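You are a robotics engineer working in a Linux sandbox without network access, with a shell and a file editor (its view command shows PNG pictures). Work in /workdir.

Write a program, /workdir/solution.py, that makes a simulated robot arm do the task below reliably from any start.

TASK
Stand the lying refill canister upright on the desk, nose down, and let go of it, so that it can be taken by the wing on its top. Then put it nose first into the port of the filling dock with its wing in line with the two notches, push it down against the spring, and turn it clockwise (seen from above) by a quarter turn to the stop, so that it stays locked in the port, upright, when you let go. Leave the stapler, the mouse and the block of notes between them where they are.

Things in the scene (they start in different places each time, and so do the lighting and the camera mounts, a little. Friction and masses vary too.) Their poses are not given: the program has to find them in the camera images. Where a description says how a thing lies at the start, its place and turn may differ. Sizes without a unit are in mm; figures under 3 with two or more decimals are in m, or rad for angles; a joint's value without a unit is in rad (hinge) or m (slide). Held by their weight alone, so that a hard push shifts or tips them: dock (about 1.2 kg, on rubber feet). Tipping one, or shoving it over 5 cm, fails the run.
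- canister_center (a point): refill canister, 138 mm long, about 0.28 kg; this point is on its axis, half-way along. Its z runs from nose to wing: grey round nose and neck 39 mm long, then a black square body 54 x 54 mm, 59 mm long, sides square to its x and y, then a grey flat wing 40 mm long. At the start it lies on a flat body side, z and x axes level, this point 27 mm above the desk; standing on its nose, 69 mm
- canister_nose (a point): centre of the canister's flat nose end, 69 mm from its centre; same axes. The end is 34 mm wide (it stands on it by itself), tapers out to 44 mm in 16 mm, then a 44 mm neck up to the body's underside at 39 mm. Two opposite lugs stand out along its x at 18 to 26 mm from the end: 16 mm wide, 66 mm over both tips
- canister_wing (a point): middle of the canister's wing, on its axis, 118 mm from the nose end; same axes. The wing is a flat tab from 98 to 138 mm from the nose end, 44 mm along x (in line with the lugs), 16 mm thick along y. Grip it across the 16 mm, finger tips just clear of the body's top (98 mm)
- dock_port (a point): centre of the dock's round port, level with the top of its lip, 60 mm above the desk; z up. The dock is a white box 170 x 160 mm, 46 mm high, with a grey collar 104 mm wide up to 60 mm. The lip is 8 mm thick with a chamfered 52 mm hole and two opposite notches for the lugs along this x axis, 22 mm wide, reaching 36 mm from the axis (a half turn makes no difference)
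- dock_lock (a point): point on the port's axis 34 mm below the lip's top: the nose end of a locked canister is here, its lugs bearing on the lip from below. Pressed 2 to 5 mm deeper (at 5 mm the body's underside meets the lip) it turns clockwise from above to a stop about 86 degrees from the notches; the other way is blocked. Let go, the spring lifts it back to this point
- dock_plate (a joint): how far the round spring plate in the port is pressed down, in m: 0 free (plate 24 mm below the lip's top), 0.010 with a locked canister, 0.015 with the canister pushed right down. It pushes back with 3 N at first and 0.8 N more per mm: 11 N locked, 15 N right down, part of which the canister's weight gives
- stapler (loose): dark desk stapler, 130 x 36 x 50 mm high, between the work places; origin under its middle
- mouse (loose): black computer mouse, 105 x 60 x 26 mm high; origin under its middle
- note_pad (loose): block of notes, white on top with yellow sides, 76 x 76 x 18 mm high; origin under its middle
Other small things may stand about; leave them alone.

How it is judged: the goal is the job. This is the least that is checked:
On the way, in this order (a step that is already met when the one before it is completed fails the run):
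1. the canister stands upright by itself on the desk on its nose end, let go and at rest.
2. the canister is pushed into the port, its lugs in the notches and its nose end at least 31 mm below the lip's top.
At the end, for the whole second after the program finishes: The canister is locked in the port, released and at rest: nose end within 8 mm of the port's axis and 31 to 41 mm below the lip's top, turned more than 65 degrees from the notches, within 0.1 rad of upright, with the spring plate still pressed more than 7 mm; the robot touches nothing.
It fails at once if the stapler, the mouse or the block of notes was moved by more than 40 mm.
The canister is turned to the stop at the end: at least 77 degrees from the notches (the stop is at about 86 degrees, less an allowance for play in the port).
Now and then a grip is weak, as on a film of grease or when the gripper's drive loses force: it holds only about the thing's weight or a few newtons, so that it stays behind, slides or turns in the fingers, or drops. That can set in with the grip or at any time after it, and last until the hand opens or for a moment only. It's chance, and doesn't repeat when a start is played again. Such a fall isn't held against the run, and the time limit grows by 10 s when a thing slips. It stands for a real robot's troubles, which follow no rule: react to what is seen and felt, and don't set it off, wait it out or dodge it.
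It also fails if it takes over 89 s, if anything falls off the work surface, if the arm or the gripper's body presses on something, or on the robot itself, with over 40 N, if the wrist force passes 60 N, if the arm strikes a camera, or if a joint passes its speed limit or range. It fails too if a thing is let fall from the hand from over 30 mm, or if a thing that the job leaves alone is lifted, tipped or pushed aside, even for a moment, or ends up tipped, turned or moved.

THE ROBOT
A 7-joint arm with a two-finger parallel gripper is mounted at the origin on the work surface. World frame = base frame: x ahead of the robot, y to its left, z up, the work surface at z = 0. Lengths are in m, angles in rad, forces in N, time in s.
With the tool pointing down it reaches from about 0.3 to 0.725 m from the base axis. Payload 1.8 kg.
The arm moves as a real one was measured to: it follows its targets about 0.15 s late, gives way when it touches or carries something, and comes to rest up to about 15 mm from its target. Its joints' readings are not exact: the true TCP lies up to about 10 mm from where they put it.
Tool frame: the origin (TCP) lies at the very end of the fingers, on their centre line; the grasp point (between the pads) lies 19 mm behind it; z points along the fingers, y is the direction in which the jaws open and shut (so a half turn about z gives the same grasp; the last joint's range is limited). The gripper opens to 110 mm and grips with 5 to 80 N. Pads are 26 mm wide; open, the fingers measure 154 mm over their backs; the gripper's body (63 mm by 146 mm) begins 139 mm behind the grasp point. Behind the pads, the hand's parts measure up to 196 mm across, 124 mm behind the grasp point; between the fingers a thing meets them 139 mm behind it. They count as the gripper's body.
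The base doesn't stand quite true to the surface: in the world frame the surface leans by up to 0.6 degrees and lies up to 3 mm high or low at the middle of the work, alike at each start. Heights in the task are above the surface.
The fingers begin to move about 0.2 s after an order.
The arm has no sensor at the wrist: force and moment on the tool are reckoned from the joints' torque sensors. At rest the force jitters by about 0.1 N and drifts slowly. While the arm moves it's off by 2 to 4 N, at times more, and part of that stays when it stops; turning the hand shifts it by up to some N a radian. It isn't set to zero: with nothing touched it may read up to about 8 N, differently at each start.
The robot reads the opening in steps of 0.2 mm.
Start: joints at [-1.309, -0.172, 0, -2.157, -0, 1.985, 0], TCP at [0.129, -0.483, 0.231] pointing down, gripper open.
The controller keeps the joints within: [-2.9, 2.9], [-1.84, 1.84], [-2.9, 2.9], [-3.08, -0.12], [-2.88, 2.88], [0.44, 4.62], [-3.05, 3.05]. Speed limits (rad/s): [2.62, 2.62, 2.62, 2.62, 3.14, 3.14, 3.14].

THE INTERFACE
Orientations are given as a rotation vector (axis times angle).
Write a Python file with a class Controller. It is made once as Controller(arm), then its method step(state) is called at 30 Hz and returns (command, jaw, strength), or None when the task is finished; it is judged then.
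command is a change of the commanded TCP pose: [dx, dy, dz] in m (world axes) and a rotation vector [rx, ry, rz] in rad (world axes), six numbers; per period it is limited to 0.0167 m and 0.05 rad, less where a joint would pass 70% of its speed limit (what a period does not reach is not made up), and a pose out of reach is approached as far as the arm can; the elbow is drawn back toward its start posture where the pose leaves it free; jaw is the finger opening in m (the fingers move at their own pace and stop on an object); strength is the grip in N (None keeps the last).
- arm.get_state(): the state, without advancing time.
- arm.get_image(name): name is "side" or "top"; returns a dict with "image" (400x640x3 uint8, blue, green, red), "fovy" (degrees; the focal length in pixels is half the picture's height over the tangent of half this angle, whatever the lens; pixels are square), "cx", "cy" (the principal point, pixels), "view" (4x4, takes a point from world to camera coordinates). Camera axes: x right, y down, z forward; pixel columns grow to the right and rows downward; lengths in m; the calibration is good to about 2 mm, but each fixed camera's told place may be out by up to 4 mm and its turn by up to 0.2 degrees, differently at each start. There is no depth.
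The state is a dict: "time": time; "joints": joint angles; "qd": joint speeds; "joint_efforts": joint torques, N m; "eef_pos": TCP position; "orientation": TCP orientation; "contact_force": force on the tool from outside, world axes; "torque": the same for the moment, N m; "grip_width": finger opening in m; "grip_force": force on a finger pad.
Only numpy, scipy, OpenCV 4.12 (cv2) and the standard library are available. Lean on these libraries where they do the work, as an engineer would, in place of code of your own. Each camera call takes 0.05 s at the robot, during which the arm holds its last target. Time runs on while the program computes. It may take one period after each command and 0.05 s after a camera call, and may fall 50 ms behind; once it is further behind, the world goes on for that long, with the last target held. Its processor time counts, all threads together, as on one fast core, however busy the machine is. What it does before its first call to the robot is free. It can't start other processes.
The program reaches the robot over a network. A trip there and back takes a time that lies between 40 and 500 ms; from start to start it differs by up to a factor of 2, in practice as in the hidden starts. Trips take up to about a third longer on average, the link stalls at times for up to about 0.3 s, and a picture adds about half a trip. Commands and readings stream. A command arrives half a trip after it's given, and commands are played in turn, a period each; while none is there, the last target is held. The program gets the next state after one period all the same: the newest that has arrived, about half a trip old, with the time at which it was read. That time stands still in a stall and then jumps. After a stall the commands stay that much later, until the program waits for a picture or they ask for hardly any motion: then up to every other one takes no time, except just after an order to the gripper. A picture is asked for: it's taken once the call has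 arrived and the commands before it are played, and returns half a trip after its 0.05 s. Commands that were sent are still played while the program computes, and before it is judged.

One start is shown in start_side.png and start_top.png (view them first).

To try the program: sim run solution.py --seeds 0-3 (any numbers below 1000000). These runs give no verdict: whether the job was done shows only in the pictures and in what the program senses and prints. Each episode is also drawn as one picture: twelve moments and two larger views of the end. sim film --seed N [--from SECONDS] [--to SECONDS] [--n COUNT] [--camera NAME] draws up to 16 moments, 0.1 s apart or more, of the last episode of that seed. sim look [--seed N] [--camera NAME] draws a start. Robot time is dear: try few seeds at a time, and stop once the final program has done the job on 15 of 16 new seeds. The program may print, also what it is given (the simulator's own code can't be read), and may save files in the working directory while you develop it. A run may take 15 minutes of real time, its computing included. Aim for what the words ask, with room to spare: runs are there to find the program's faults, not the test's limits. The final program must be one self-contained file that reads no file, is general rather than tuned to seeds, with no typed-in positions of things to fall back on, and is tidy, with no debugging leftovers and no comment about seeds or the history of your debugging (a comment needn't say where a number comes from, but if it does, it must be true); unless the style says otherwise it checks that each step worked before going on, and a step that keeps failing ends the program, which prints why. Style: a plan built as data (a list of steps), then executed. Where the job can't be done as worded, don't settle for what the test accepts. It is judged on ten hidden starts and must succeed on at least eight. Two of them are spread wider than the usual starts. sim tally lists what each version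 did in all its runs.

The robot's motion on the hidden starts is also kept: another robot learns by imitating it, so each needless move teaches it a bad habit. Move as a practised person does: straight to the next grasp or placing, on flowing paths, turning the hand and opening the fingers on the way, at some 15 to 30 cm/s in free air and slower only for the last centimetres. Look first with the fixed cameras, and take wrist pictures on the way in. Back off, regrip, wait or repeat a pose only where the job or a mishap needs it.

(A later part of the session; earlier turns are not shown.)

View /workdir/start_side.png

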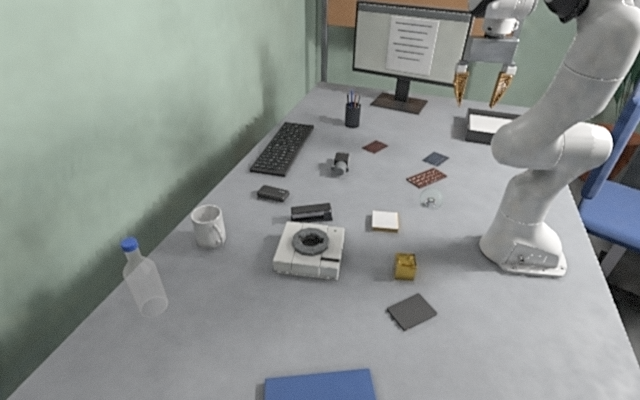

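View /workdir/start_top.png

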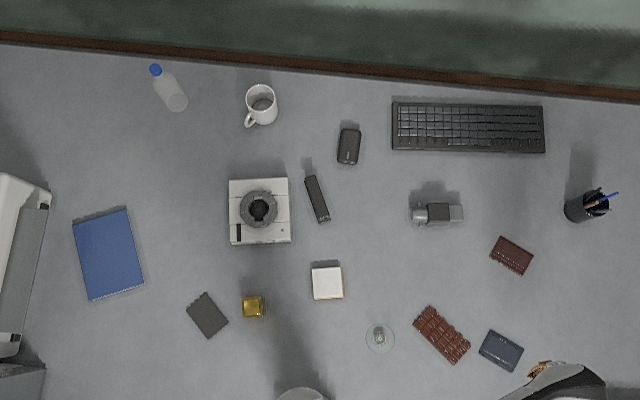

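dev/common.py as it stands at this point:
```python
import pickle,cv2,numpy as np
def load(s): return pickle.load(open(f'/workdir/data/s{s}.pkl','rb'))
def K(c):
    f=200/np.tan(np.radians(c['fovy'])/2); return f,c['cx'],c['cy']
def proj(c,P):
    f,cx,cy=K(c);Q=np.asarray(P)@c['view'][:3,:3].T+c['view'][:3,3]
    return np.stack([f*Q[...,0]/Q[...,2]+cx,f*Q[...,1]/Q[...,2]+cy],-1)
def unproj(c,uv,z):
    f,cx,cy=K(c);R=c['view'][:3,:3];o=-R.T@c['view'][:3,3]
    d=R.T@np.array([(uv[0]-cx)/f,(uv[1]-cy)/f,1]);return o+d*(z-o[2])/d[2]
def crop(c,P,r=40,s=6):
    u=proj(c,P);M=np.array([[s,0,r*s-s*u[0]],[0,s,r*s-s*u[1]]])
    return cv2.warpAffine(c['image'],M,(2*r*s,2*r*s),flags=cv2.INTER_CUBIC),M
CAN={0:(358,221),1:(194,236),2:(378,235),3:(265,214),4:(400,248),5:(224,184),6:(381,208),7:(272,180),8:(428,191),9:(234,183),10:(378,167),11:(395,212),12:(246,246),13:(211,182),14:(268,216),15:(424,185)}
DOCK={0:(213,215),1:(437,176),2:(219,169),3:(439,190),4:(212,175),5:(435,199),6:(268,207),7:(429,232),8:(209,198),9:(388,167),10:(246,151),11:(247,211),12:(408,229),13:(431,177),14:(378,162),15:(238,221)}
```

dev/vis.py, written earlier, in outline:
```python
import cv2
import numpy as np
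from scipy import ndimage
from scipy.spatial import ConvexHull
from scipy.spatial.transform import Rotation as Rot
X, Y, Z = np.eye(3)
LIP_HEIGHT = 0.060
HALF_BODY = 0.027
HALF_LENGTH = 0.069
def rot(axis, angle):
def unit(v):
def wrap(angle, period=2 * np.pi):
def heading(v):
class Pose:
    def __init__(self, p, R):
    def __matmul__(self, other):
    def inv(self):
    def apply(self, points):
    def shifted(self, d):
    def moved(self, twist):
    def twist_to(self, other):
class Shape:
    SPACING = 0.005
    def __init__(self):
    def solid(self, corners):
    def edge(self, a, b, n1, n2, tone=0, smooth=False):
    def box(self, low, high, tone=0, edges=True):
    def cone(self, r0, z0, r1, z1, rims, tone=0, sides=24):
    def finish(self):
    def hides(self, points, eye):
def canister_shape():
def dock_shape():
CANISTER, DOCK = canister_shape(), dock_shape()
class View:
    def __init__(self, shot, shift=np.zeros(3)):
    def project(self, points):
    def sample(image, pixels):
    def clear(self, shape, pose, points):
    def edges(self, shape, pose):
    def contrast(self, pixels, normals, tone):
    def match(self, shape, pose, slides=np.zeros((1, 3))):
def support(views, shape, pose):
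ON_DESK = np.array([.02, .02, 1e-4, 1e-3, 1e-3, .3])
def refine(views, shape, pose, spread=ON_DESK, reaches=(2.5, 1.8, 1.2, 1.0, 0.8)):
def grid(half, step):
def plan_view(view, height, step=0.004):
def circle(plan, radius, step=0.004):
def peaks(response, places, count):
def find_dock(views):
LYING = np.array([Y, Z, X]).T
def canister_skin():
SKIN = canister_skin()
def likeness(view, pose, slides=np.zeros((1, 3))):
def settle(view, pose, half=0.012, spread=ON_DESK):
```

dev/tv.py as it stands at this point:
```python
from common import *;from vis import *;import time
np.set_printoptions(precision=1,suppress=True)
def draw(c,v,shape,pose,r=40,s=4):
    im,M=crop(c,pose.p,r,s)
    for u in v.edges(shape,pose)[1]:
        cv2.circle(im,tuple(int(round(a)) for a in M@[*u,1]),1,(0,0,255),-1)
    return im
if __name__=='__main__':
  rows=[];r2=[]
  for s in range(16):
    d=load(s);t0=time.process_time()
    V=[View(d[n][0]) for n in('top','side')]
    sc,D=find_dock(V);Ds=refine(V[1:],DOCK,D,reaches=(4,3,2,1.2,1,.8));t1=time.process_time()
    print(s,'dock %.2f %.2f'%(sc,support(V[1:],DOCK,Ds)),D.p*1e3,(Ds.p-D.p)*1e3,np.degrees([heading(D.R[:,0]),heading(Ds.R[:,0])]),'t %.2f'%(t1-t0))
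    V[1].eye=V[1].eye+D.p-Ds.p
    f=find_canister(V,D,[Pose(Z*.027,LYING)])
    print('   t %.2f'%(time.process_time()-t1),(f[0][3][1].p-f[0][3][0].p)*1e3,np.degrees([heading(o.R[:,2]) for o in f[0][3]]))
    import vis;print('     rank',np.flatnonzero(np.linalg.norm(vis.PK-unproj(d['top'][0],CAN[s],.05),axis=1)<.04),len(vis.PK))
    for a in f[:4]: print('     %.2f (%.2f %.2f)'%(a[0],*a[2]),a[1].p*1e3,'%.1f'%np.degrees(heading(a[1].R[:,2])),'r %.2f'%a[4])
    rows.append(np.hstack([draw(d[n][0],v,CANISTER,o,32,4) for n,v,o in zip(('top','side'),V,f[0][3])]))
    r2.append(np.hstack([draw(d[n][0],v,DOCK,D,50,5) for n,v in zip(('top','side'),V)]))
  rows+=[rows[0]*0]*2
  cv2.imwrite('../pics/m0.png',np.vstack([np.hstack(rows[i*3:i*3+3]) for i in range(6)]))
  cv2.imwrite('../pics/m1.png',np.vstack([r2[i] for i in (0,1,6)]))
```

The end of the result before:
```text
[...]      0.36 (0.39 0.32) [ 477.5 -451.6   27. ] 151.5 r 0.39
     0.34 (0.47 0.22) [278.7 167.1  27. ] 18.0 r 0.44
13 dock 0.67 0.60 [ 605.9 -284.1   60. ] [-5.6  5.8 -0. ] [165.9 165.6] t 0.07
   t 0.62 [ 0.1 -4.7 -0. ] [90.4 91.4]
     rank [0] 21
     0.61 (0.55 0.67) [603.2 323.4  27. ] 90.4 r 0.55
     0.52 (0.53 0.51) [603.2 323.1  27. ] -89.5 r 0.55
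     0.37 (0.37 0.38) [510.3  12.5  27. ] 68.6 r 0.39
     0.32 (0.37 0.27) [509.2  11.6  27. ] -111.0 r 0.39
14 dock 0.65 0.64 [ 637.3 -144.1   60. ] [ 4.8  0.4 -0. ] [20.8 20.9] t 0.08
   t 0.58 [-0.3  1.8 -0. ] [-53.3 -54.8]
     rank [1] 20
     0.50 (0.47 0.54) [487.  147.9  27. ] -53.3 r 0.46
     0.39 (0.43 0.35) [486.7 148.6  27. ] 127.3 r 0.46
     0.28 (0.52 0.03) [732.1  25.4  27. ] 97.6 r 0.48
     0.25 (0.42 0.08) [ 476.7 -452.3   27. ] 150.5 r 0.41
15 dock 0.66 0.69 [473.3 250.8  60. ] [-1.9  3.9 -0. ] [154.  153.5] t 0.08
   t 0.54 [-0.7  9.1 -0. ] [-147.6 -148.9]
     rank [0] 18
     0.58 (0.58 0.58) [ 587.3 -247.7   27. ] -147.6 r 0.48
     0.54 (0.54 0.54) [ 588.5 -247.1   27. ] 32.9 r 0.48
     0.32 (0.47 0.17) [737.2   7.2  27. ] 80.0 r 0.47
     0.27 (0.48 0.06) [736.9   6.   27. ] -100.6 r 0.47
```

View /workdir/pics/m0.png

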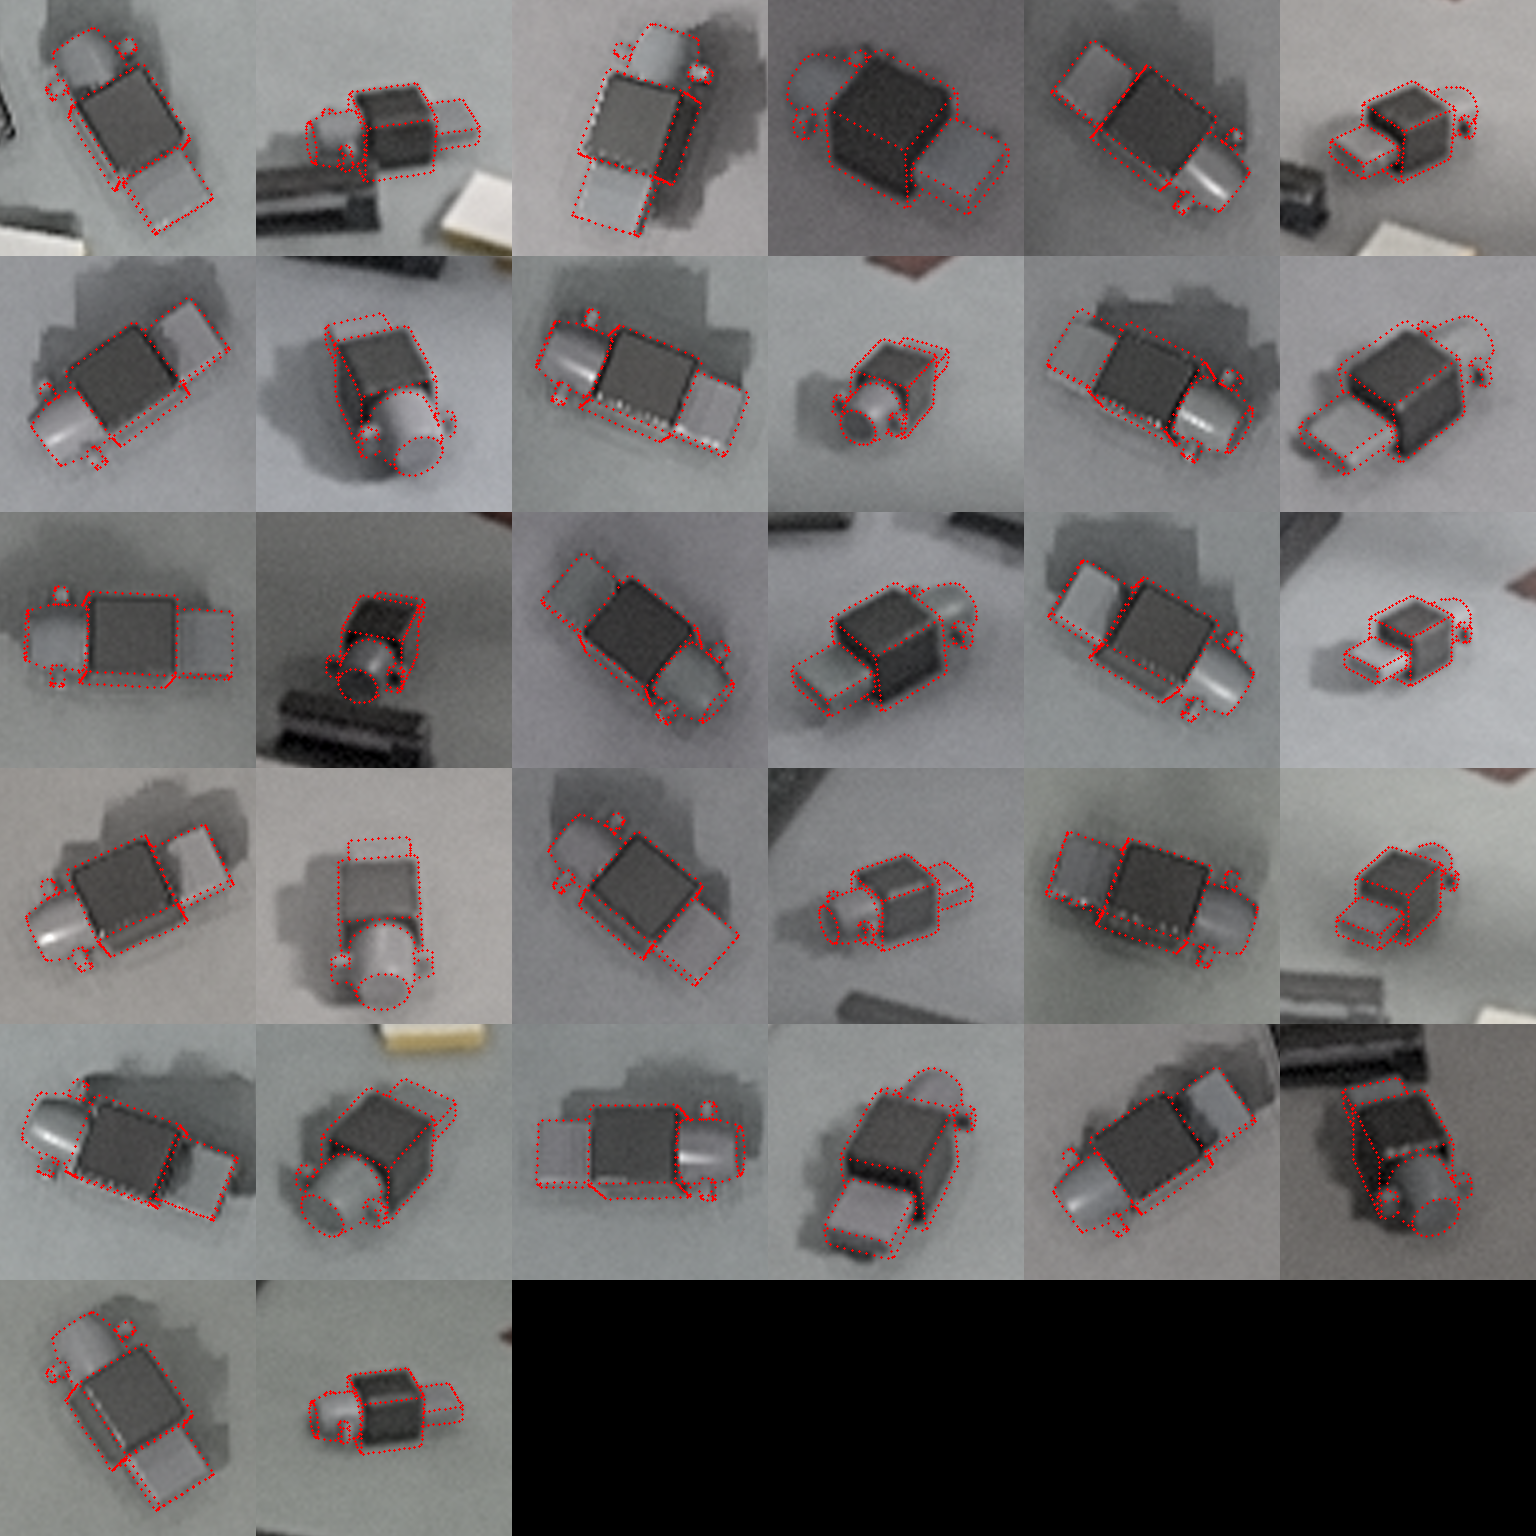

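```bash
cd /workdir/dev; cat > exp1_tail.py <<'E'

import pickle
def ease(s): return s**3*(10-15*s+6*s*s)
class Controller:
    def __init__(s,arm):
        s.arm=arm;s.log=[];s.pics=[];s.jaw=.11;s.force=40;s.tag='';s.gen=s.run()
    def step(s,st):
        s.st=st;s.tcp=Pose(st['eef_pos'],Rot.from_rotvec(st['orientation']).as_matrix())
        if not s.log: s.cmd=s.tcp
        try: T=next(s.gen)
        except StopIteration:
            pickle.dump((s.log,s.pics),open('/workdir/data/exp1.pkl','wb'));return None
        d=s.cmd.twist_to(T);s.cmd=T
        s.log.append(dict(st,cp=T.p,cR=T.R,tag=s.tag,jaw=s.jaw))
        return d,s.jaw,s.force
    def mv(s,T,dur,wait=0):
        A=s.cmd;d=A.twist_to(T);n=int(dur*30)
        for i in range(n): yield A.moved(d*ease((i+1)/n))
        for i in range(int(wait*30)): yield T
    def pic(s):
        p=[s.arm.get_image(n) for n in('top','side')];s.pics.append((s.tag,p,s.arm.get_state()));return p
    def run(s):
        V=[View(p) for p in s.pic()]
        _,D=find_dock(V);Ds=refine(V[1:],DOCK,D,reaches=(4,3,2,1.2,1,.8));V[1].eye=V[1].eye+D.p-Ds.p
        C=find_canister(V,D,[Pose(Z*.027,LYING)])[0][1]
        a=np.pi/4;zc=C.R[:,2];tz=-(np.cos(a)*Z+np.sin(a)*zc);ty=C.R[:,0]
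        if ty@s.cmd.R[:,1]<0: ty=-ty
        R=np.array([np.cross(ty,tz),ty,tz]).T
        G=Pose(C.p+Z*.010+.019*tz,R);s.jaw=.09
        s.tag='pre';yield from s.mv(G.shifted(Z*.09),3.5,1);s.pic()
        s.tag='stair'
        for ax in (X,Y,Z):
            for k in (1,1,1,1,-1,-1,-1,-1): yield from s.mv(s.cmd.shifted(ax*k*.003),.1,.35)
        s.tag='down';yield from s.mv(G.shifted(Z*.003),1.2,.7);s.pic()
        s.tag='close';s.jaw=0;yield from s.mv(s.cmd,.1,1.2);s.pic()
        H=C.inv()@s.tcp
        s.tag='lift';yield from s.mv(s.cmd.shifted(Z*.05),.8)
        U=Pose([*C.p[:2],.069+.03],rot(np.cross(zc,Z),np.pi/2)@C.R)
        s.tag='turn';yield from s.mv(U@H,2.5,.7);s.pic()
        s.tag='touch';f0=s.st['contact_force'][2]
        for i in range(150):
            if s.st['contact_force'][2]-f0>12: break
            yield s.cmd.shifted(-Z*.0006)
        yield from s.mv(s.cmd,.1,.5);s.pic()
        s.tag='open';s.jaw=.09;yield from s.mv(s.cmd,.1,1)
        U=s.tcp@H.inv()
        s.tag='back';yield from s.mv(s.cmd.shifted(Z*.12-s.cmd.R[:,2]*.02),1.2);s.pic()
        ty=U.R[:,1]*[1,1,0];ty=unit(ty)
        if ty[1]*s.st['orientation'][0]*0+ty[1]>0: ty=-ty
        R=np.array([np.cross(ty,-Z),ty,-Z]).T
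        s.tag='over';yield from s.mv(Pose([*U.p[:2],.17],R),2,.5);s.pic()
        s.tag='down2';s.jaw=.06;yield from s.mv(Pose([*U.p[:2],.106],R),1,.5);s.pic()
        s.tag='close2';s.jaw=0;yield from s.mv(s.cmd,.1,1.2);s.pic()
        s.tag='lift2';yield from s.mv(s.cmd.shifted(Z*.1),1)
        ty=D.R[:,1]*np.sign(D.R[:,1]@ty);R=np.array([np.cross(ty,-Z),ty,-Z]).T
        s.tag='carry';yield from s.mv(Pose([*D.p[:2],.206],R),2.5,.5);s.pic()
        s.tag='hover';yield from s.mv(s.cmd.shifted(-Z*.025),.7,.5);s.pic()
        s.tag='insert';f0=s.st['contact_force'][2]
        for i in range(150):
            if s.st['contact_force'][2]-f0>20: break
            yield s.cmd.shifted(-Z*.0006)
        yield from s.mv(s.cmd,.1,.5);s.pic()
        print(D.p,C.p)
E
cat vis.py exp1_tail.py > exp1.py; cd ..; sim run dev/exp1.py --seeds 3; ls pics
```

```text
seed 3: ran (46.84 s, 0.79 s of it while the program computed)
  peaks (forces smoothed over 0.04 s; joint_speed as a share of its limit): {'wrist_N': 21.79, 'joint_speed': 0.71}
  printed:
    [ 0.56529976 -0.28490831  0.06000426] [0.48823371 0.18246769 0.02699974]
seed 3 drawn, picture: /workdir/pics/film_19_3.png
1 run
film_19_3.png
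look_1.png
look_2.png
look_3.png
m0.png
m1.png
```

```bash
cd /workdir/dev; python3 -c "import matplotlib; print(matplotlib.__version__)"; cat > an1.py <<'E'
from common import *;from vis import *
np.set_printoptions(precision=2,suppress=True,linewidth=200)
L,P=pickle.load(open('../data/exp1.pkl','rb'))
for i,l in enumerate(L):
    last=i==len(L)-1 or L[i+1]['tag']!=l['tag']
    if last or (l['tag']=='stair' and L[i+1]['cp'] is not l['cp'] and L[i-1]['cp'] is l['cp']) or (l['tag'] in('touch','insert','close','open') and i%3==0) or (l['tag'] in ('pre','turn','carry') and i%12==0):
        e=Pose(l['cp'],l['cR']).twist_to(Pose(l['eef_pos'],Rot.from_rotvec(l['orientation']).as_matrix()))
        print('%5.2f %-7s'%(l['time'],l['tag']),(l['eef_pos']*1e3).round(1),(e[:3]*1e3).round(1),np.degrees(e[3:]).round(1),l['contact_force'].round(1),'w %.1f %.0f'%(l['grip_width']*1e3,l['grip_force']),l['joints'] if last else '')
ims=[]
for tag,p,st in P[1:]:
    ims.append(np.hstack([crop(c,st['eef_pos'],65,2)[0] for c in p]));cv2.putText(ims[-1],tag,(5,20),0,.7,(0,0,255),2)
ims+=[ims[0]*0]*(-len(ims)%3)
cv2.imwrite('../pics/m0.png',np.vstack([np.hstack(ims[i:i+3]) for i in range(0,len(ims),3)]))
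E
python3 an1.py
```

View /workdir/pics/film_19_3.png

View /workdir/pics/m0.png

```text
 0.00 pre     [ 129.4 -483.   229.8] [-0. -0.  0.] [-0. -0. -0.] [1.8 0.9 1.9] w 110.5 0 
 1.36 pre     [ 129.5 -483.   229.8] [ -5.5 -10.6   1.8] [-0.6 -0.3 -0.4] [1.7 0.8 1.9] w 91.7 0 
 1.76 pre     [ 143.5 -467.9  222.2] [-17.9 -46.7   3. ] [-2.5 -1.4 -0.3] [ 0.9 -1.2  1.4] w 90.0 0 
 2.16 pre     [ 182.3 -396.   210.9] [-30.8 -74.4   8.8] [-4.1 -2.  -0.8] [ 0.7 -1.4  1.4] w 90.0 0 
 2.55 pre     [ 243.7 -279.5  191.1] [-39.  -92.3  12.2] [-5.5 -2.9 -1.4] [ 0.9 -1.   1.1] w 90.0 0 
 2.96 pre     [ 315.  -132.8  167.2] [-41.8 -88.6  12.8] [-7.  -4.1 -1.4] [ 3.1  0.2 -0.5] w 90.0 0 
 3.36 pre     [378.3   6.  144.4] [-42.  -72.3  11.1] [-6.1 -4.  -1.1] [ 2.3 -0.7  0.4] w 90.0 0 
 3.76 pre     [431.8 112.4 125.6] [-30.1 -46.1   6.1] [-3.7 -2.8 -0.2] [2.1 1.4 0. ] w 90.0 0 
 4.16 pre     [468.  173.4 111.4] [-10.3 -16.8  -2.6] [-1.6 -2.3  0.5] [2.  0.3 0.6] w 90.0 0 
 4.55 pre     [481.  188.7 106.5] [ 1.3 -4.1 -7.1] [-0.7 -2.1  0.7] [-0.4 -0.8  1.7] w 90.0 0 
 4.96 pre     [481.4 188.9 106.7] [ 1.7 -4.  -6.9] [-0.8 -1.7  0.4] [-1.   0.3  1.3] w 90.0 0 
 5.36 pre     [481.8 189.2 106.2] [ 2.1 -3.6 -7.4] [-0.9 -1.4  0.2] [0.1 0.8 0.5] w 90.0 0 
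 5.42 pre     [481.9 189.3 106.2] [ 2.2 -3.6 -7.4] [-0.9 -1.3  0.2] [0.1 0.7 0.5] w 90.0 0 [-0.31  0.46  0.37 -1.83  0.44  1.76  0.74]
 6.13 stair   [484.7 188.8 107.1] [ 2.  -4.  -6.5] [-1.1 -1.3 -0. ] [1.3 2.3 0.8] w 90.0 0 
 6.57 stair   [487.  188.5 107.8] [ 1.3 -4.4 -5.8] [-1.3 -1.4 -0.1] [1.2 2.  2.5] w 90.0 0 
 7.00 stair   [489.9 188.4 107.9] [ 1.2 -4.5 -5.6] [-1.4 -1.4 -0.2] [0.3 1.  2. ] w 90.0 0 
 7.43 stair   [492.9 188.4 108. ] [ 1.2 -4.5 -5.6] [-1.4 -1.4 -0.2] [-0.2  0.   0.5] w 90.0 0 
 7.87 stair   [491.7 188.8 107.7] [ 3.  -4.  -5.8] [-1.4 -1.1 -0.2] [1.  0.  0.3] w 90.0 0 
 8.30 stair   [490.3 189.2 107.7] [ 4.6 -3.7 -5.9] [-1.3 -0.8 -0.2] [ 1.2 -0.2  0.2] w 90.0 0 
 8.73 stair   [488.9 189.6 107.6] [ 6.2 -3.3 -6. ] [-1.3 -0.5 -0.2] [ 1.   0.8 -0. ] w 90.0 0 
 9.17 stair   [487.  190.2 106.7] [ 7.3 -2.7 -6.9] [-1.2 -0.2 -0.2] [0.8 0.6 0.3] w 90.0 0 
 9.59 stair   [486.  192.6 106.7] [ 6.3 -3.2 -6.9] [-1.1 -0.2 -0.1] [0.6 0.4 0.6] w 90.0 0 
10.03 stair   [485.6 195.5 106.9] [ 5.9 -3.4 -6.6] [-1.  -0.2 -0. ] [1.4 1.2 0.9] w 90.0 0 
10.46 stair   [485.1 198.3 107.2] [ 5.4 -3.5 -6.4] [-0.9 -0.1  0.1] [-0.6  0.3  0.6] w 90.0 0 
10.90 stair   [484.4 201.4 107.5] [ 4.7 -3.4 -6. ] [-0.8 -0.1  0.2] [0.8 0.5 1. ] w 90.0 0 
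11.33 stair   [484.9 199.9 107. ] [ 5.2 -1.9 -6.6] [-1.  -0.1  0.1] [ 1.2  0.5 -0.9] w 90.0 0 
11.76 stair   [485.7 197.6 106.7] [ 6.  -1.3 -6.9] [-1.1 -0.1 -0.1] [ 0.4  0.4 -0.8] w 90.0 0 
12.20 stair   [486.7 193.8 106.2] [ 7.  -2.1 -7.4] [-1.2 -0.2 -0.3] [ 1.1  0.8 -0.9] w 90.0 0 
12.63 stair   [486.7 191.1 106.2] [ 7.  -1.8 -7.4] [-1.2 -0.2 -0.3] [ 1.7  1.2 -1.5] w 90.0 0 
13.07 stair   [486.3 190.8 109. ] [ 6.6 -2.1 -7.5] [-1.1 -0.3 -0.2] [ 1.1  1.2 -1.6] w 90.0 0 
13.50 stair   [486.  190.7 111.7] [ 6.3 -2.1 -7.8] [-1.1 -0.4 -0.1] [ 1.5  0.9 -0.9] w 90.0 0 
13.93 stair   [485.8 190.5 114.6] [ 6.  -2.4 -8. ] [-1.1 -0.5 -0. ] [ 1.6  1.6 -0.3] w 90.0 0 
14.37 stair   [485.5 190.2 117.3] [ 5.7 -2.7 -8.2] [-1.1 -0.5  0.1] [ 1.8  0.9 -0.7] w 90.0 0 
14.80 stair   [484.6 189.6 117.4] [ 4.9 -3.2 -5.2] [-1.2 -0.5  0. ] [ 0.5  0.7 -1. ] w 90.0 0 
15.23 stair   [482.6 189.4 116.1] [ 2.9 -3.5 -3.5] [-1.2 -0.2  0. ] [ 1.3 -0.1  0.6] w 90.0 0 
15.66 stair   [480.8 189.1 114.9] [ 1.1 -3.8 -1.7] [-1.2  0.   0. ] [2.3 0.5 1.6] w 90.0 0 
16.10 stair   [479.3 189.  113.1] [-0.5 -3.9 -0.5] [-1.2  0.3  0.1] [ 2.6 -0.2  0.4] w 90.0 0 [-0.18  0.45  0.22 -1.8   0.49  1.7   0.73]
18.00 down    [474.3 190.7  27.4] [-5.4 -2.1  0.9] [-0.4  1.1  0.1] [0.9 1.5 1.4] w 90.0 0 [-0.17  0.6   0.21 -1.81  0.49  1.83  0.66]
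18.03 close   [474.3 190.7  27.4] [-5.4 -2.1  0.8] [-0.4  1.1  0.1] [0.8 1.4 1.4] w 90.0 0 
18.43 close   [474.4 190.7  27.4] [-5.3 -2.1  0.8] [-0.4  1.1  0.1] [1.3 1.1 1.5] w 90.0 0 
18.53 close   [474.4 190.7  27.4] [-5.4 -2.1  0.8] [-0.4  1.1  0.1] [1.2 1.1 1.4] w 90.0 0 
18.62 close   [474.4 190.7  27.4] [-5.3 -2.1  0.8] [-0.4  1.1  0.1] [1.3 1.1 1.5] w 85.2 0 
18.73 close   [475.2 191.1  27.3] [-4.5 -1.8  0.8] [-0.4  1.  -0. ] [-1.6 -0.3  2.4] w 52.2 40 
18.83 close   [475.2 191.1  27.4] [-4.5 -1.7  0.8] [-0.4  1.   0. ] [1.9 0.7 1.6] w 52.2 40 
18.93 close   [475.2 191.1  27.4] [-4.5 -1.7  0.8] [-0.4  1.   0. ] [1.5 0.6 1.5] w 52.2 40 
19.03 close   [475.2 191.1  27.3] [-4.5 -1.7  0.8] [-0.4  1.   0. ] [1.5 0.7 1.7] w 52.2 40 
19.13 close   [475.2 191.1  27.4] [-4.5 -1.7  0.8] [-0.4  1.   0. ] [1.4 0.9 1.5] w 52.2 40 
19.23 close   [475.2 191.1  27.3] [-4.5 -1.7  0.8] [-0.4  0.9  0. ] [1.3 0.8 1.5] w 52.2 40 
19.33 close   [475.2 191.2  27.4] [-4.5 -1.7  0.8] [-0.4  1.   0. ] [1.3 0.7 1.6] w 52.2 40 
19.43 close   [475.2 191.1  27.4] [-4.5 -1.7  0.8] [-0.4  1.   0. ] [1.4 0.6 1.8] w 52.2 40 
19.53 close   [475.2 191.1  27.4] [-4.5 -1.7  0.8] [-0.4  1.   0. ] [1.3 0.6 1.8] w 52.2 40 
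19.59 close   [475.2 191.1  27.4] [-4.5 -1.8  0.8] [-0.4  1.   0. ] [1.5 0.6 1.7] w 52.2 40 [-0.17  0.6   0.21 -1.81  0.49  1.83  0.66]
20.68 lift    [487.5 189.9  56.1] [  7.8  -3.  -20.5] [-0.6 -1.6  0.5] [ 1.3 -0.1 -1.6] w 52.2 40 [-0.17  0.54  0.21 -1.81  0.49  1.81  0.66]
21.02 turn    [486.3 190.   67.9] [ 6.5 -2.6 -8.8] [ 0.8 -0.7  0.9] [ 1.9  1.  -3.8] w 52.2 40 
21.42 turn    [483.5 194.5  72.7] [ 3.1  3.7 -5. ] [8.9 6.4 1.3] [ 3.4 -1.9 -3.6] w 52.2 40 
21.82 turn    [482.4 200.7  75.8] [ 0.7 13.2 -3.9] [13.8 12.   1.7] [ 2.8  0.3 -1.1] w 52.2 40 
22.22 turn    [474.4 195.9  74.2] [-8.7 12.3 -7.6] [12.8 13.4  1.1] [ 1.3  0.6 -1.6] w 52.2 40 
22.62 turn    [472.7 192.6  73. ] [-11.4  11.7 -10.4] [9.4 8.9 1.1] [ 1.2 -0.4 -3.4] w 52.2 40 
23.02 turn    [471.  185.4  71.6] [-13.4   5.5 -12.4] [3.9 4.2 1. ] [ 3.   0.2 -3.7] w 52.2 40 
23.42 turn    [476.7 183.7  73. ] [ -7.8   3.9 -11. ] [1.3 2.1 0.8] [ 2.1  0.3 -3.9] w 52.2 40 
23.82 turn    [478.1 182.8  74.2] [-6.4  2.9 -9.9] [1.  1.8 0.8] [ 1.4  1.3 -3.9] w 52.2 40 
23.88 turn    [478.3 182.7  74.3] [-6.2  2.8 -9.7] [1.  1.8 0.8] [ 1.1  1.  -3.4] w 52.2 40 [ 0.58  0.17  0.18 -2.34 -0.97  2.14  2.34]
23.92 touch   [478.4 182.6  74.4] [-6.1  2.8 -9.1] [1.  1.8 0.8] [ 1.   1.1 -3.5] w 52.2 40 
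24.29 touch   [478.9 182.3  75. ] [-5.6  2.5 -6.7] [0.8 1.6 0.9] [ 0.9  1.4 -3.4] w 52.2 40 
24.38 touch   [479.  182.3  75. ] [-5.5  2.4 -4.9] [0.8 1.6 0.9] [ 1.   1.7 -3.2] w 52.2 40 
24.49 touch   [479.1 181.9  74.9] [-5.4  2.  -3.2] [0.7 1.6 0.9] [ 1.5  1.  -3.2] w 52.2 40 
24.58 touch   [478.8 181.4  74.1] [-5.6  1.5 -2.2] [0.6 1.6 0.8] [ 1.4  1.1 -2.5] w 52.2 40 
24.69 touch   [478.1 180.6  72.3] [-6.3  0.8 -2.1] [0.5 1.7 0.7] [ 1.1  1.  -2.9] w 52.2 40 
24.78 touch   [477.4 180.   70.6] [-7.   0.1 -2.1] [0.4 1.7 0.6] [ 0.9  0.  -3.7] w 52.2 40 
24.89 touch   [476.7 179.1  68.7] [-7.8 -0.8 -2.2] [0.2 1.7 0.5] [ 0.9  0.7 -4. ] w 52.2 40 
24.99 touch   [476.3 178.5  67.3] [-8.2 -1.4 -1.8] [0.1 1.8 0.4] [ 1.1  1.6 -3.7] w 52.2 40 
25.08 touch   [476.  178.   66.1] [-8.4 -1.9 -1.2] [0.  1.8 0.3] [ 1.2  2.1 -2.9] w 52.2 40 
25.19 touch   [475.7 177.5  64.7] [-8.7 -2.4 -0.8] [-0.1  1.8  0.2] [ 1.   1.9 -2.8] w 52.2 40 
25.29 touch   [475.5 176.9  63.2] [-9.  -2.9 -0.4] [-0.2  1.8  0.1] [ 1.7  2.1 -3. ] w 52.2 40 
25.38 touch   [475.3 176.5  61.9] [-9.2 -3.4  0.1] [-0.3  1.8  0. ] [ 1.2  1.2 -3.2] w 52.2 40 
25.49 touch   [475.2 175.9  60.4] [-9.3 -3.9  0.3] [-0.4  1.7 -0. ] [ 1.5  0.7 -3.2] w 52.2 40 
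25.59 touch   [475.1 175.5  59. ] [-9.4 -4.4  0.8] [-0.6  1.7 -0.1] [ 1.5  0.4 -3.6] w 52.2 40 
25.68 touch   [475.1 175.4  57.5] [-9.4 -4.5  1.1] [-0.6  1.7 -0.1] [ 1.  -0.2 -3. ] w 52.2 40 
25.79 touch   [475.1 175.3  55.6] [-9.3 -4.5  1. ] [-0.6  1.7 -0.1] [ 1.2  0.6 -2.7] w 52.2 40 
25.89 touch   [475.2 175.3  53.8] [-9.3 -4.5  1. ] [-0.6  1.7 -0.1] [ 1.8  0.3 -2.3] w 52.2 40 
25.98 touch   [475.2 175.3  52.2] [-9.3 -4.5  1.1] [-0.6  1.7 -0.1] [ 2.2  0.1 -3.9] w 52.2 40 
26.09 touch   [475.4 175.4  50.7] [-9.1 -4.5  1.4] [-0.6  1.7 -0.1] [ 0.3  0.5 -0.1] w 52.2 40 
26.19 touch   [475.9 175.4  50.7] [-8.6 -4.5  3.2] [-0.7  1.5 -0.1] [ 0.8  1.1 -0.5] w 52.2 40 
26.29 touch   [476.2 175.3  50.6] [-8.3 -4.5  4.9] [-0.8  1.4 -0.1] [0.2 1.4 0.2] w 52.2 40 
26.39 touch   [476.5 175.3  50.5] [-8.  -4.5  6.7] [-0.8  1.3 -0. ] [-0.2  1.2  1.9] w 52.2 40 
26.49 touch   [476.7 175.3  50.5] [-7.7 -4.6  8.4] [-0.9  1.2 -0. ] [-0.4  1.9  3.2] w 52.2 40 
26.59 touch   [477.1 175.2  50.4] [-7.4 -4.6 10.1] [-1.  1.  0.] [-0.5  1.8  4.8] w 52.2 40 
26.69 touch   [477.5 175.2  50.3] [-7.  -4.7 11.9] [-1.1  0.9  0. ] [-0.6  1.9  5.9] w 52.2 40 
26.79 touch   [477.9 175.1  50.3] [-6.6 -4.7 13.6] [-1.2  0.8  0.1] [-1.6  1.   7.1] w 52.2 40 
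26.89 touch   [478.2 175.   50.2] [-6.2 -4.8 14.8] [-1.2  0.6  0.1] [-1.4  0.8  9.2] w 52.2 40 
26.99 touch   [478.6 175.   50.2] [-5.9 -4.9 14.7] [-1.3  0.5  0.1] [-1.3  1.2 10.5] w 52.2 40 
27.09 touch   [478.8 175.   50.2] [-5.6 -4.9 14.7] [-1.4  0.4  0.2] [-2.6  1.1 11.9] w 52.2 40 
27.19 touch   [478.9 174.9  50.2] [-5.5 -4.9 14.7] [-1.4  0.4  0.2] [-1.4  0.9 10.3] w 52.2 40 
27.29 touch   [479.1 174.9  50.2] [-5.4 -4.9 14.7] [-1.5  0.3  0.2] [-1.7  0.8 10.1] w 52.2 40 
27.39 touch   [479.3 174.9  50.2] [-5.2 -5.  14.7] [-1.5  0.3  0.2] [-1.6  1.1  9.6] w 52.2 40 
27.46 touch   [479.4 174.9  50.2] [-5.1 -5.  14.8] [-1.5  0.3  0.2] [-2.3  0.9  9.4] w 52.2 40 [ 0.81  0.24 -0.04 -2.33 -1.    2.15  2.41]
27.48 open    [479.4 174.8  50.2] [-5.  -5.  14.8] [-1.6  0.3  0.2] [-2.   1.   9.4] w 52.2 40 
27.88 open    [479.7 174.8  50.3] [-4.8 -5.1 14.8] [-1.7  0.2  0.2] [-2.4  0.2  8.9] w 52.2 40 
27.98 open    [479.7 174.8  50.3] [-4.7 -5.1 14.8] [-1.7  0.2  0.2] [-1.7  0.3  8.3] w 52.2 40 
28.07 open    [479.9 174.7  49.7] [-4.6 -5.1 14.2] [-1.7  0.2  0.2] [ 0.5 -1.1 -0.3] w 59.2 0 
28.18 open    [479.5 175.   43.1] [-5.  -4.8  7.6] [-1.3  0.7  0.3] [1.9 0.  0.3] w 84.7 0 
28.27 open    [478.8 173.6  37.4] [-5.7 -6.2  1.9] [-1.2  1.   0.2] [ 2.1 -0.7 -0.8] w 89.4 0 
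28.38 open    [479.1 173.5  35.8] [-5.4 -6.4  0.3] [-1.3  1.   0.2] [ 2.8 -0.8 -0.8] w 90.0 0 
28.47 open    [479.8 174.5  36.4] [-4.7 -5.3  0.9] [-1.2  1.   0.2] [ 2.1  0.4 -0.8] w 90.0 0 
28.57 open    [480.4 175.4  37. ] [-4.1 -4.4  1.5] [-1.2  0.9  0.3] [ 2.7  0.4 -0.5] w 90.0 0 
28.68 open    [480.5 175.4  37.2] [-4.  -4.4  1.7] [-1.2  0.8  0.3] [ 2.4  0.4 -0.7] w 90.0 0 
28.77 open    [480.7 175.2  37.4] [-3.8 -4.6  1.9] [-1.3  0.8  0.3] [ 2.3  0.5 -0.7] w 90.0 0 
28.84 open    [480.8 175.1  37.4] [-3.7 -4.8  2. ] [-1.3  0.8  0.3] [ 2.5  0.9 -0.9] w 90.0 0 [ 0.83  0.27 -0.08 -2.32 -1.    2.18  2.42]
30.04 back    [483.  193.9 158.2] [  7.3   3.  -11.5] [ 0.8 -1.4  0.4] [2.3 0.9 2. ] w 90.0 0 [ 0.88  0.02 -0.08 -2.31 -0.89  2.02  2.25]
32.84 over    [487.9 178.1 168.8] [ 3.1  0.1 -1.2] [-0.2 -3.8 -4.5] [-0.5 -1.1  0.7] w 90.0 0 [ 0.82 -0.13 -0.44 -2.27 -0.1   2.22 -0.18]
34.63 down2   [481.7 173.7 105.5] [-3.1 -4.3 -0.5] [-1.6 -1.7 -4.5] [1.2 0.9 0.2] w 59.9 0 [ 0.63 -0.01 -0.27 -2.32 -0.05  2.32 -0.21]
36.21 close2  [481.5 174.3 105.4] [-3.3 -3.7 -0.6] [-1.5 -1.7 -4.5] [ 0.5  0.3 -0.3] w 14.0 40 [ 0.54 -0.01 -0.17 -2.32 -0.05  2.33 -0.21]
37.50 lift2   [490.  179.6 194.1] [  5.3   1.6 -11.9] [-0.1 -3.6 -4.7] [ 1.6  1.1 -2. ] w 14.0 40 [ 0.49 -0.13 -0.12 -2.22 -0.05  2.15 -0.21]
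37.53 carry   [489.5 179.5 197.4] [ 4.7  1.5 -8.6] [-0.1 -3.6 -4.7] [ 1.3  0.8 -1.4] w 14.0 40 
37.93 carry   [487.6 176.6 201.9] [-0.3 16.8 -4.1] [-0.4 -3.3 -3.4] [-0.4  1.2 -3.8] w 14.0 40 
38.33 carry   [497.8 137.3 201.1] [-3.9 56.4 -4.9] [-0.7 -2.8 -0.3] [ 0.4  1.4 -4. ] w 14.0 40 
38.73 carry   [514.4  31.  199.4] [-9.7 78.6 -6.6] [-0.7 -2.3  1.6] [ 1.5  1.1 -5.1] w 14.0 40 
39.13 carry   [ 526.4 -107.3  204.7] [-20.4  71.2  -1.3] [-1.4 -2.9  1.5] [ 1.3  1.5 -2. ] w 14.0 40 
39.53 carry   [ 549.6 -226.1  202.2] [-11.8  36.5  -3.8] [-2.7 -3.2 -0.9] [-0.2 -0.3 -1.6] w 14.0 40 
39.93 carry   [ 561.  -283.6  201. ] [-4.3  1.2 -5. ] [-2.9 -2.5 -3.9] [-1.2 -0.8 -2.3] w 14.0 40 
40.33 carry   [ 564.6 -287.3  200.6] [-0.7 -2.4 -5.4] [-2.5 -2.3 -4.2] [-0.  -0.3 -4.1] w 14.0 40 
40.50 carry   [ 565.1 -286.6  200.4] [-0.2 -1.7 -5.6] [-2.3 -2.4 -4.2] [ 0.3 -1.1 -3.7] w 14.0 40 [-0.19  0.21 -0.29 -1.8   0.05  2.05 -0.51]
41.99 hover   [ 560.8 -281.   175.6] [-4.5  3.9 -5.4] [-0.7 -0.7 -4.1] [-0.6 -0.4 -1.2] w 14.0 40 [-0.28  0.24 -0.19 -1.8   0.05  2.05 -0.51]
42.03 insert  [ 560.8 -280.9  175.6] [-4.5  4.  -4.8] [-0.6 -0.7 -4.1] [-0.3 -0.2 -1.6] w 14.0 40 
42.45 insert  [ 561.2 -280.1  175.2] [-4.1  4.8 -3.4] [-0.4 -0.7 -4. ] [-0.  -0.8 -2.9] w 14.0 40 
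42.55 insert  [ 561.3 -280.   175.2] [-4.   4.9 -1.6] [-0.4 -0.7 -4. ] [ 0.1 -0.7 -2.7] w 14.0 40 
42.65 insert  [ 561.4 -279.8  175.1] [-3.9  5.1  0.1] [-0.4 -0.8 -4. ] [-0.1 -0.3 -2.9] w 14.0 40 
42.74 insert  [ 561.3 -279.7  174.8] [-4.   5.2  1.6] [-0.3 -0.8 -4. ] [ 0.2 -0.1 -2.5] w 14.0 40 
42.85 insert  [ 561.  -279.6  173.4] [-4.3  5.3  2. ] [-0.3 -0.8 -3.9] [ 0.3 -0.2 -3.3] w 14.0 40 
42.95 insert  [ 560.7 -279.5  171.5] [-4.6  5.4  1.9] [-0.3 -0.7 -3.9] [-0.7 -0.2 -3.5] w 14.0 40 
43.05 insert  [ 560.6 -279.4  169.5] [-4.7  5.5  1.7] [-0.3 -0.7 -3.9] [-0.2 -0.7 -3.9] w 14.0 40 
43.14 insert  [ 560.6 -279.4  167.7] [-4.7  5.5  1.7] [-0.3 -0.7 -3.8] [ 1.   0.1 -2.7] w 14.0 40 
43.25 insert  [ 560.7 -279.4  165.7] [-4.6  5.5  1.5] [-0.3 -0.8 -3.8] [ 0.2  0.2 -1.1] w 14.0 40 
43.35 insert  [ 561.2 -279.5  164.7] [-4.1  5.4  2.3] [-0.3 -0.8 -3.8] [-0.8  0.4 -0.1] w 14.0 40 
43.45 insert  [ 561.3 -279.5  164.6] [-4.   5.4  4. ] [-0.3 -0.8 -3.7] [-0.6  0.3  1.6] w 14.0 40 
43.55 insert  [ 561.5 -279.5  164.5] [-3.8  5.4  5.7] [-0.3 -0.9 -3.7] [-0.7  0.6  3.4] w 14.0 40 
43.65 insert  [ 561.9 -279.5  164.3] [-3.4  5.4  7.3] [-0.3 -1.  -3.7] [-1.1  0.1  4.5] w 14.0 40 
43.75 insert  [ 562.2 -279.6  164.2] [-3.1  5.3  9. ] [-0.3 -1.  -3.7] [-1.5  0.7  5.9] w 14.0 40 
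43.85 insert  [ 562.5 -279.7  164. ] [-2.8  5.2 10.6] [-0.3 -1.1 -3.6] [-1.9  0.9  7.5] w 14.0 40 
43.95 insert  [ 562.8 -279.8  163.9] [-2.5  5.1 12.3] [-0.3 -1.1 -3.6] [-1.7  1.   9.2] w 14.0 40 
44.05 insert  [ 563.1 -279.9  163.8] [-2.2  5.  14. ] [-0.3 -1.2 -3.6] [-2.   1.  10.9] w 14.0 40 
44.15 insert  [ 563.4 -280.   163.6] [-1.9  5.  15.6] [-0.3 -1.3 -3.6] [-2.2  1.6 12.3] w 14.0 40 
44.25 insert  [ 563.6 -280.1  163.5] [-1.7  4.8 17.3] [-0.3 -1.3 -3.6] [-2.4  1.8 14. ] w 14.0 40 
44.35 insert  [ 563.9 -280.2  163.4] [-1.4  4.7 19. ] [-0.3 -1.4 -3.6] [-1.9  2.1 15.7] w 14.0 40 
44.45 insert  [ 564.1 -280.3  163.3] [-1.2  4.6 20.7] [-0.3 -1.4 -3.5] [-2.7  1.4 17.3] w 14.0 40 
44.55 insert  [ 564.3 -280.4  163.1] [-1.   4.5 21.7] [-0.3 -1.5 -3.5] [-3.   1.6 18.8] w 14.0 40 
44.65 insert  [ 564.6 -280.5  163. ] [-0.7  4.4 21.6] [-0.3 -1.5 -3.5] [-2.8  1.9 20. ] w 14.0 40 
44.75 insert  [ 564.8 -280.6  163. ] [-0.5  4.3 21.6] [-0.4 -1.6 -3.5] [-2.7  2.  20.7] w 14.0 40 
44.84 insert  [ 564.8 -280.6  162.9] [-0.5  4.3 21.5] [-0.3 -1.6 -3.5] [-2.9  2.  21. ] w 14.0 40 
44.95 insert  [ 564.8 -280.6  162.9] [-0.5  4.3 21.5] [-0.3 -1.6 -3.5] [-3.   1.9 21.3] w 14.0 40 
45.04 insert  [ 564.8 -280.7  162.9] [-0.5  4.3 21.5] [-0.3 -1.6 -3.4] [-3.3  2.  21.3] w 14.2 40 
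45.12 insert  [ 564.9 -280.7  162.9] [-0.4  4.2 21.5] [-0.3 -1.6 -3.4] [-3.3  1.9 21.3] w 14.2 40 [-0.39  0.24 -0.08 -1.82  0.03  2.1  -0.51]
Traceback (most recent call last):
  File "<string>", line 1, in <module>
    import matplotlib; print(matplotlib.__version__)
    ^^^^^^^^^^^^^^^^^
ModuleNotFoundError: No module named 'matplotlib'
```

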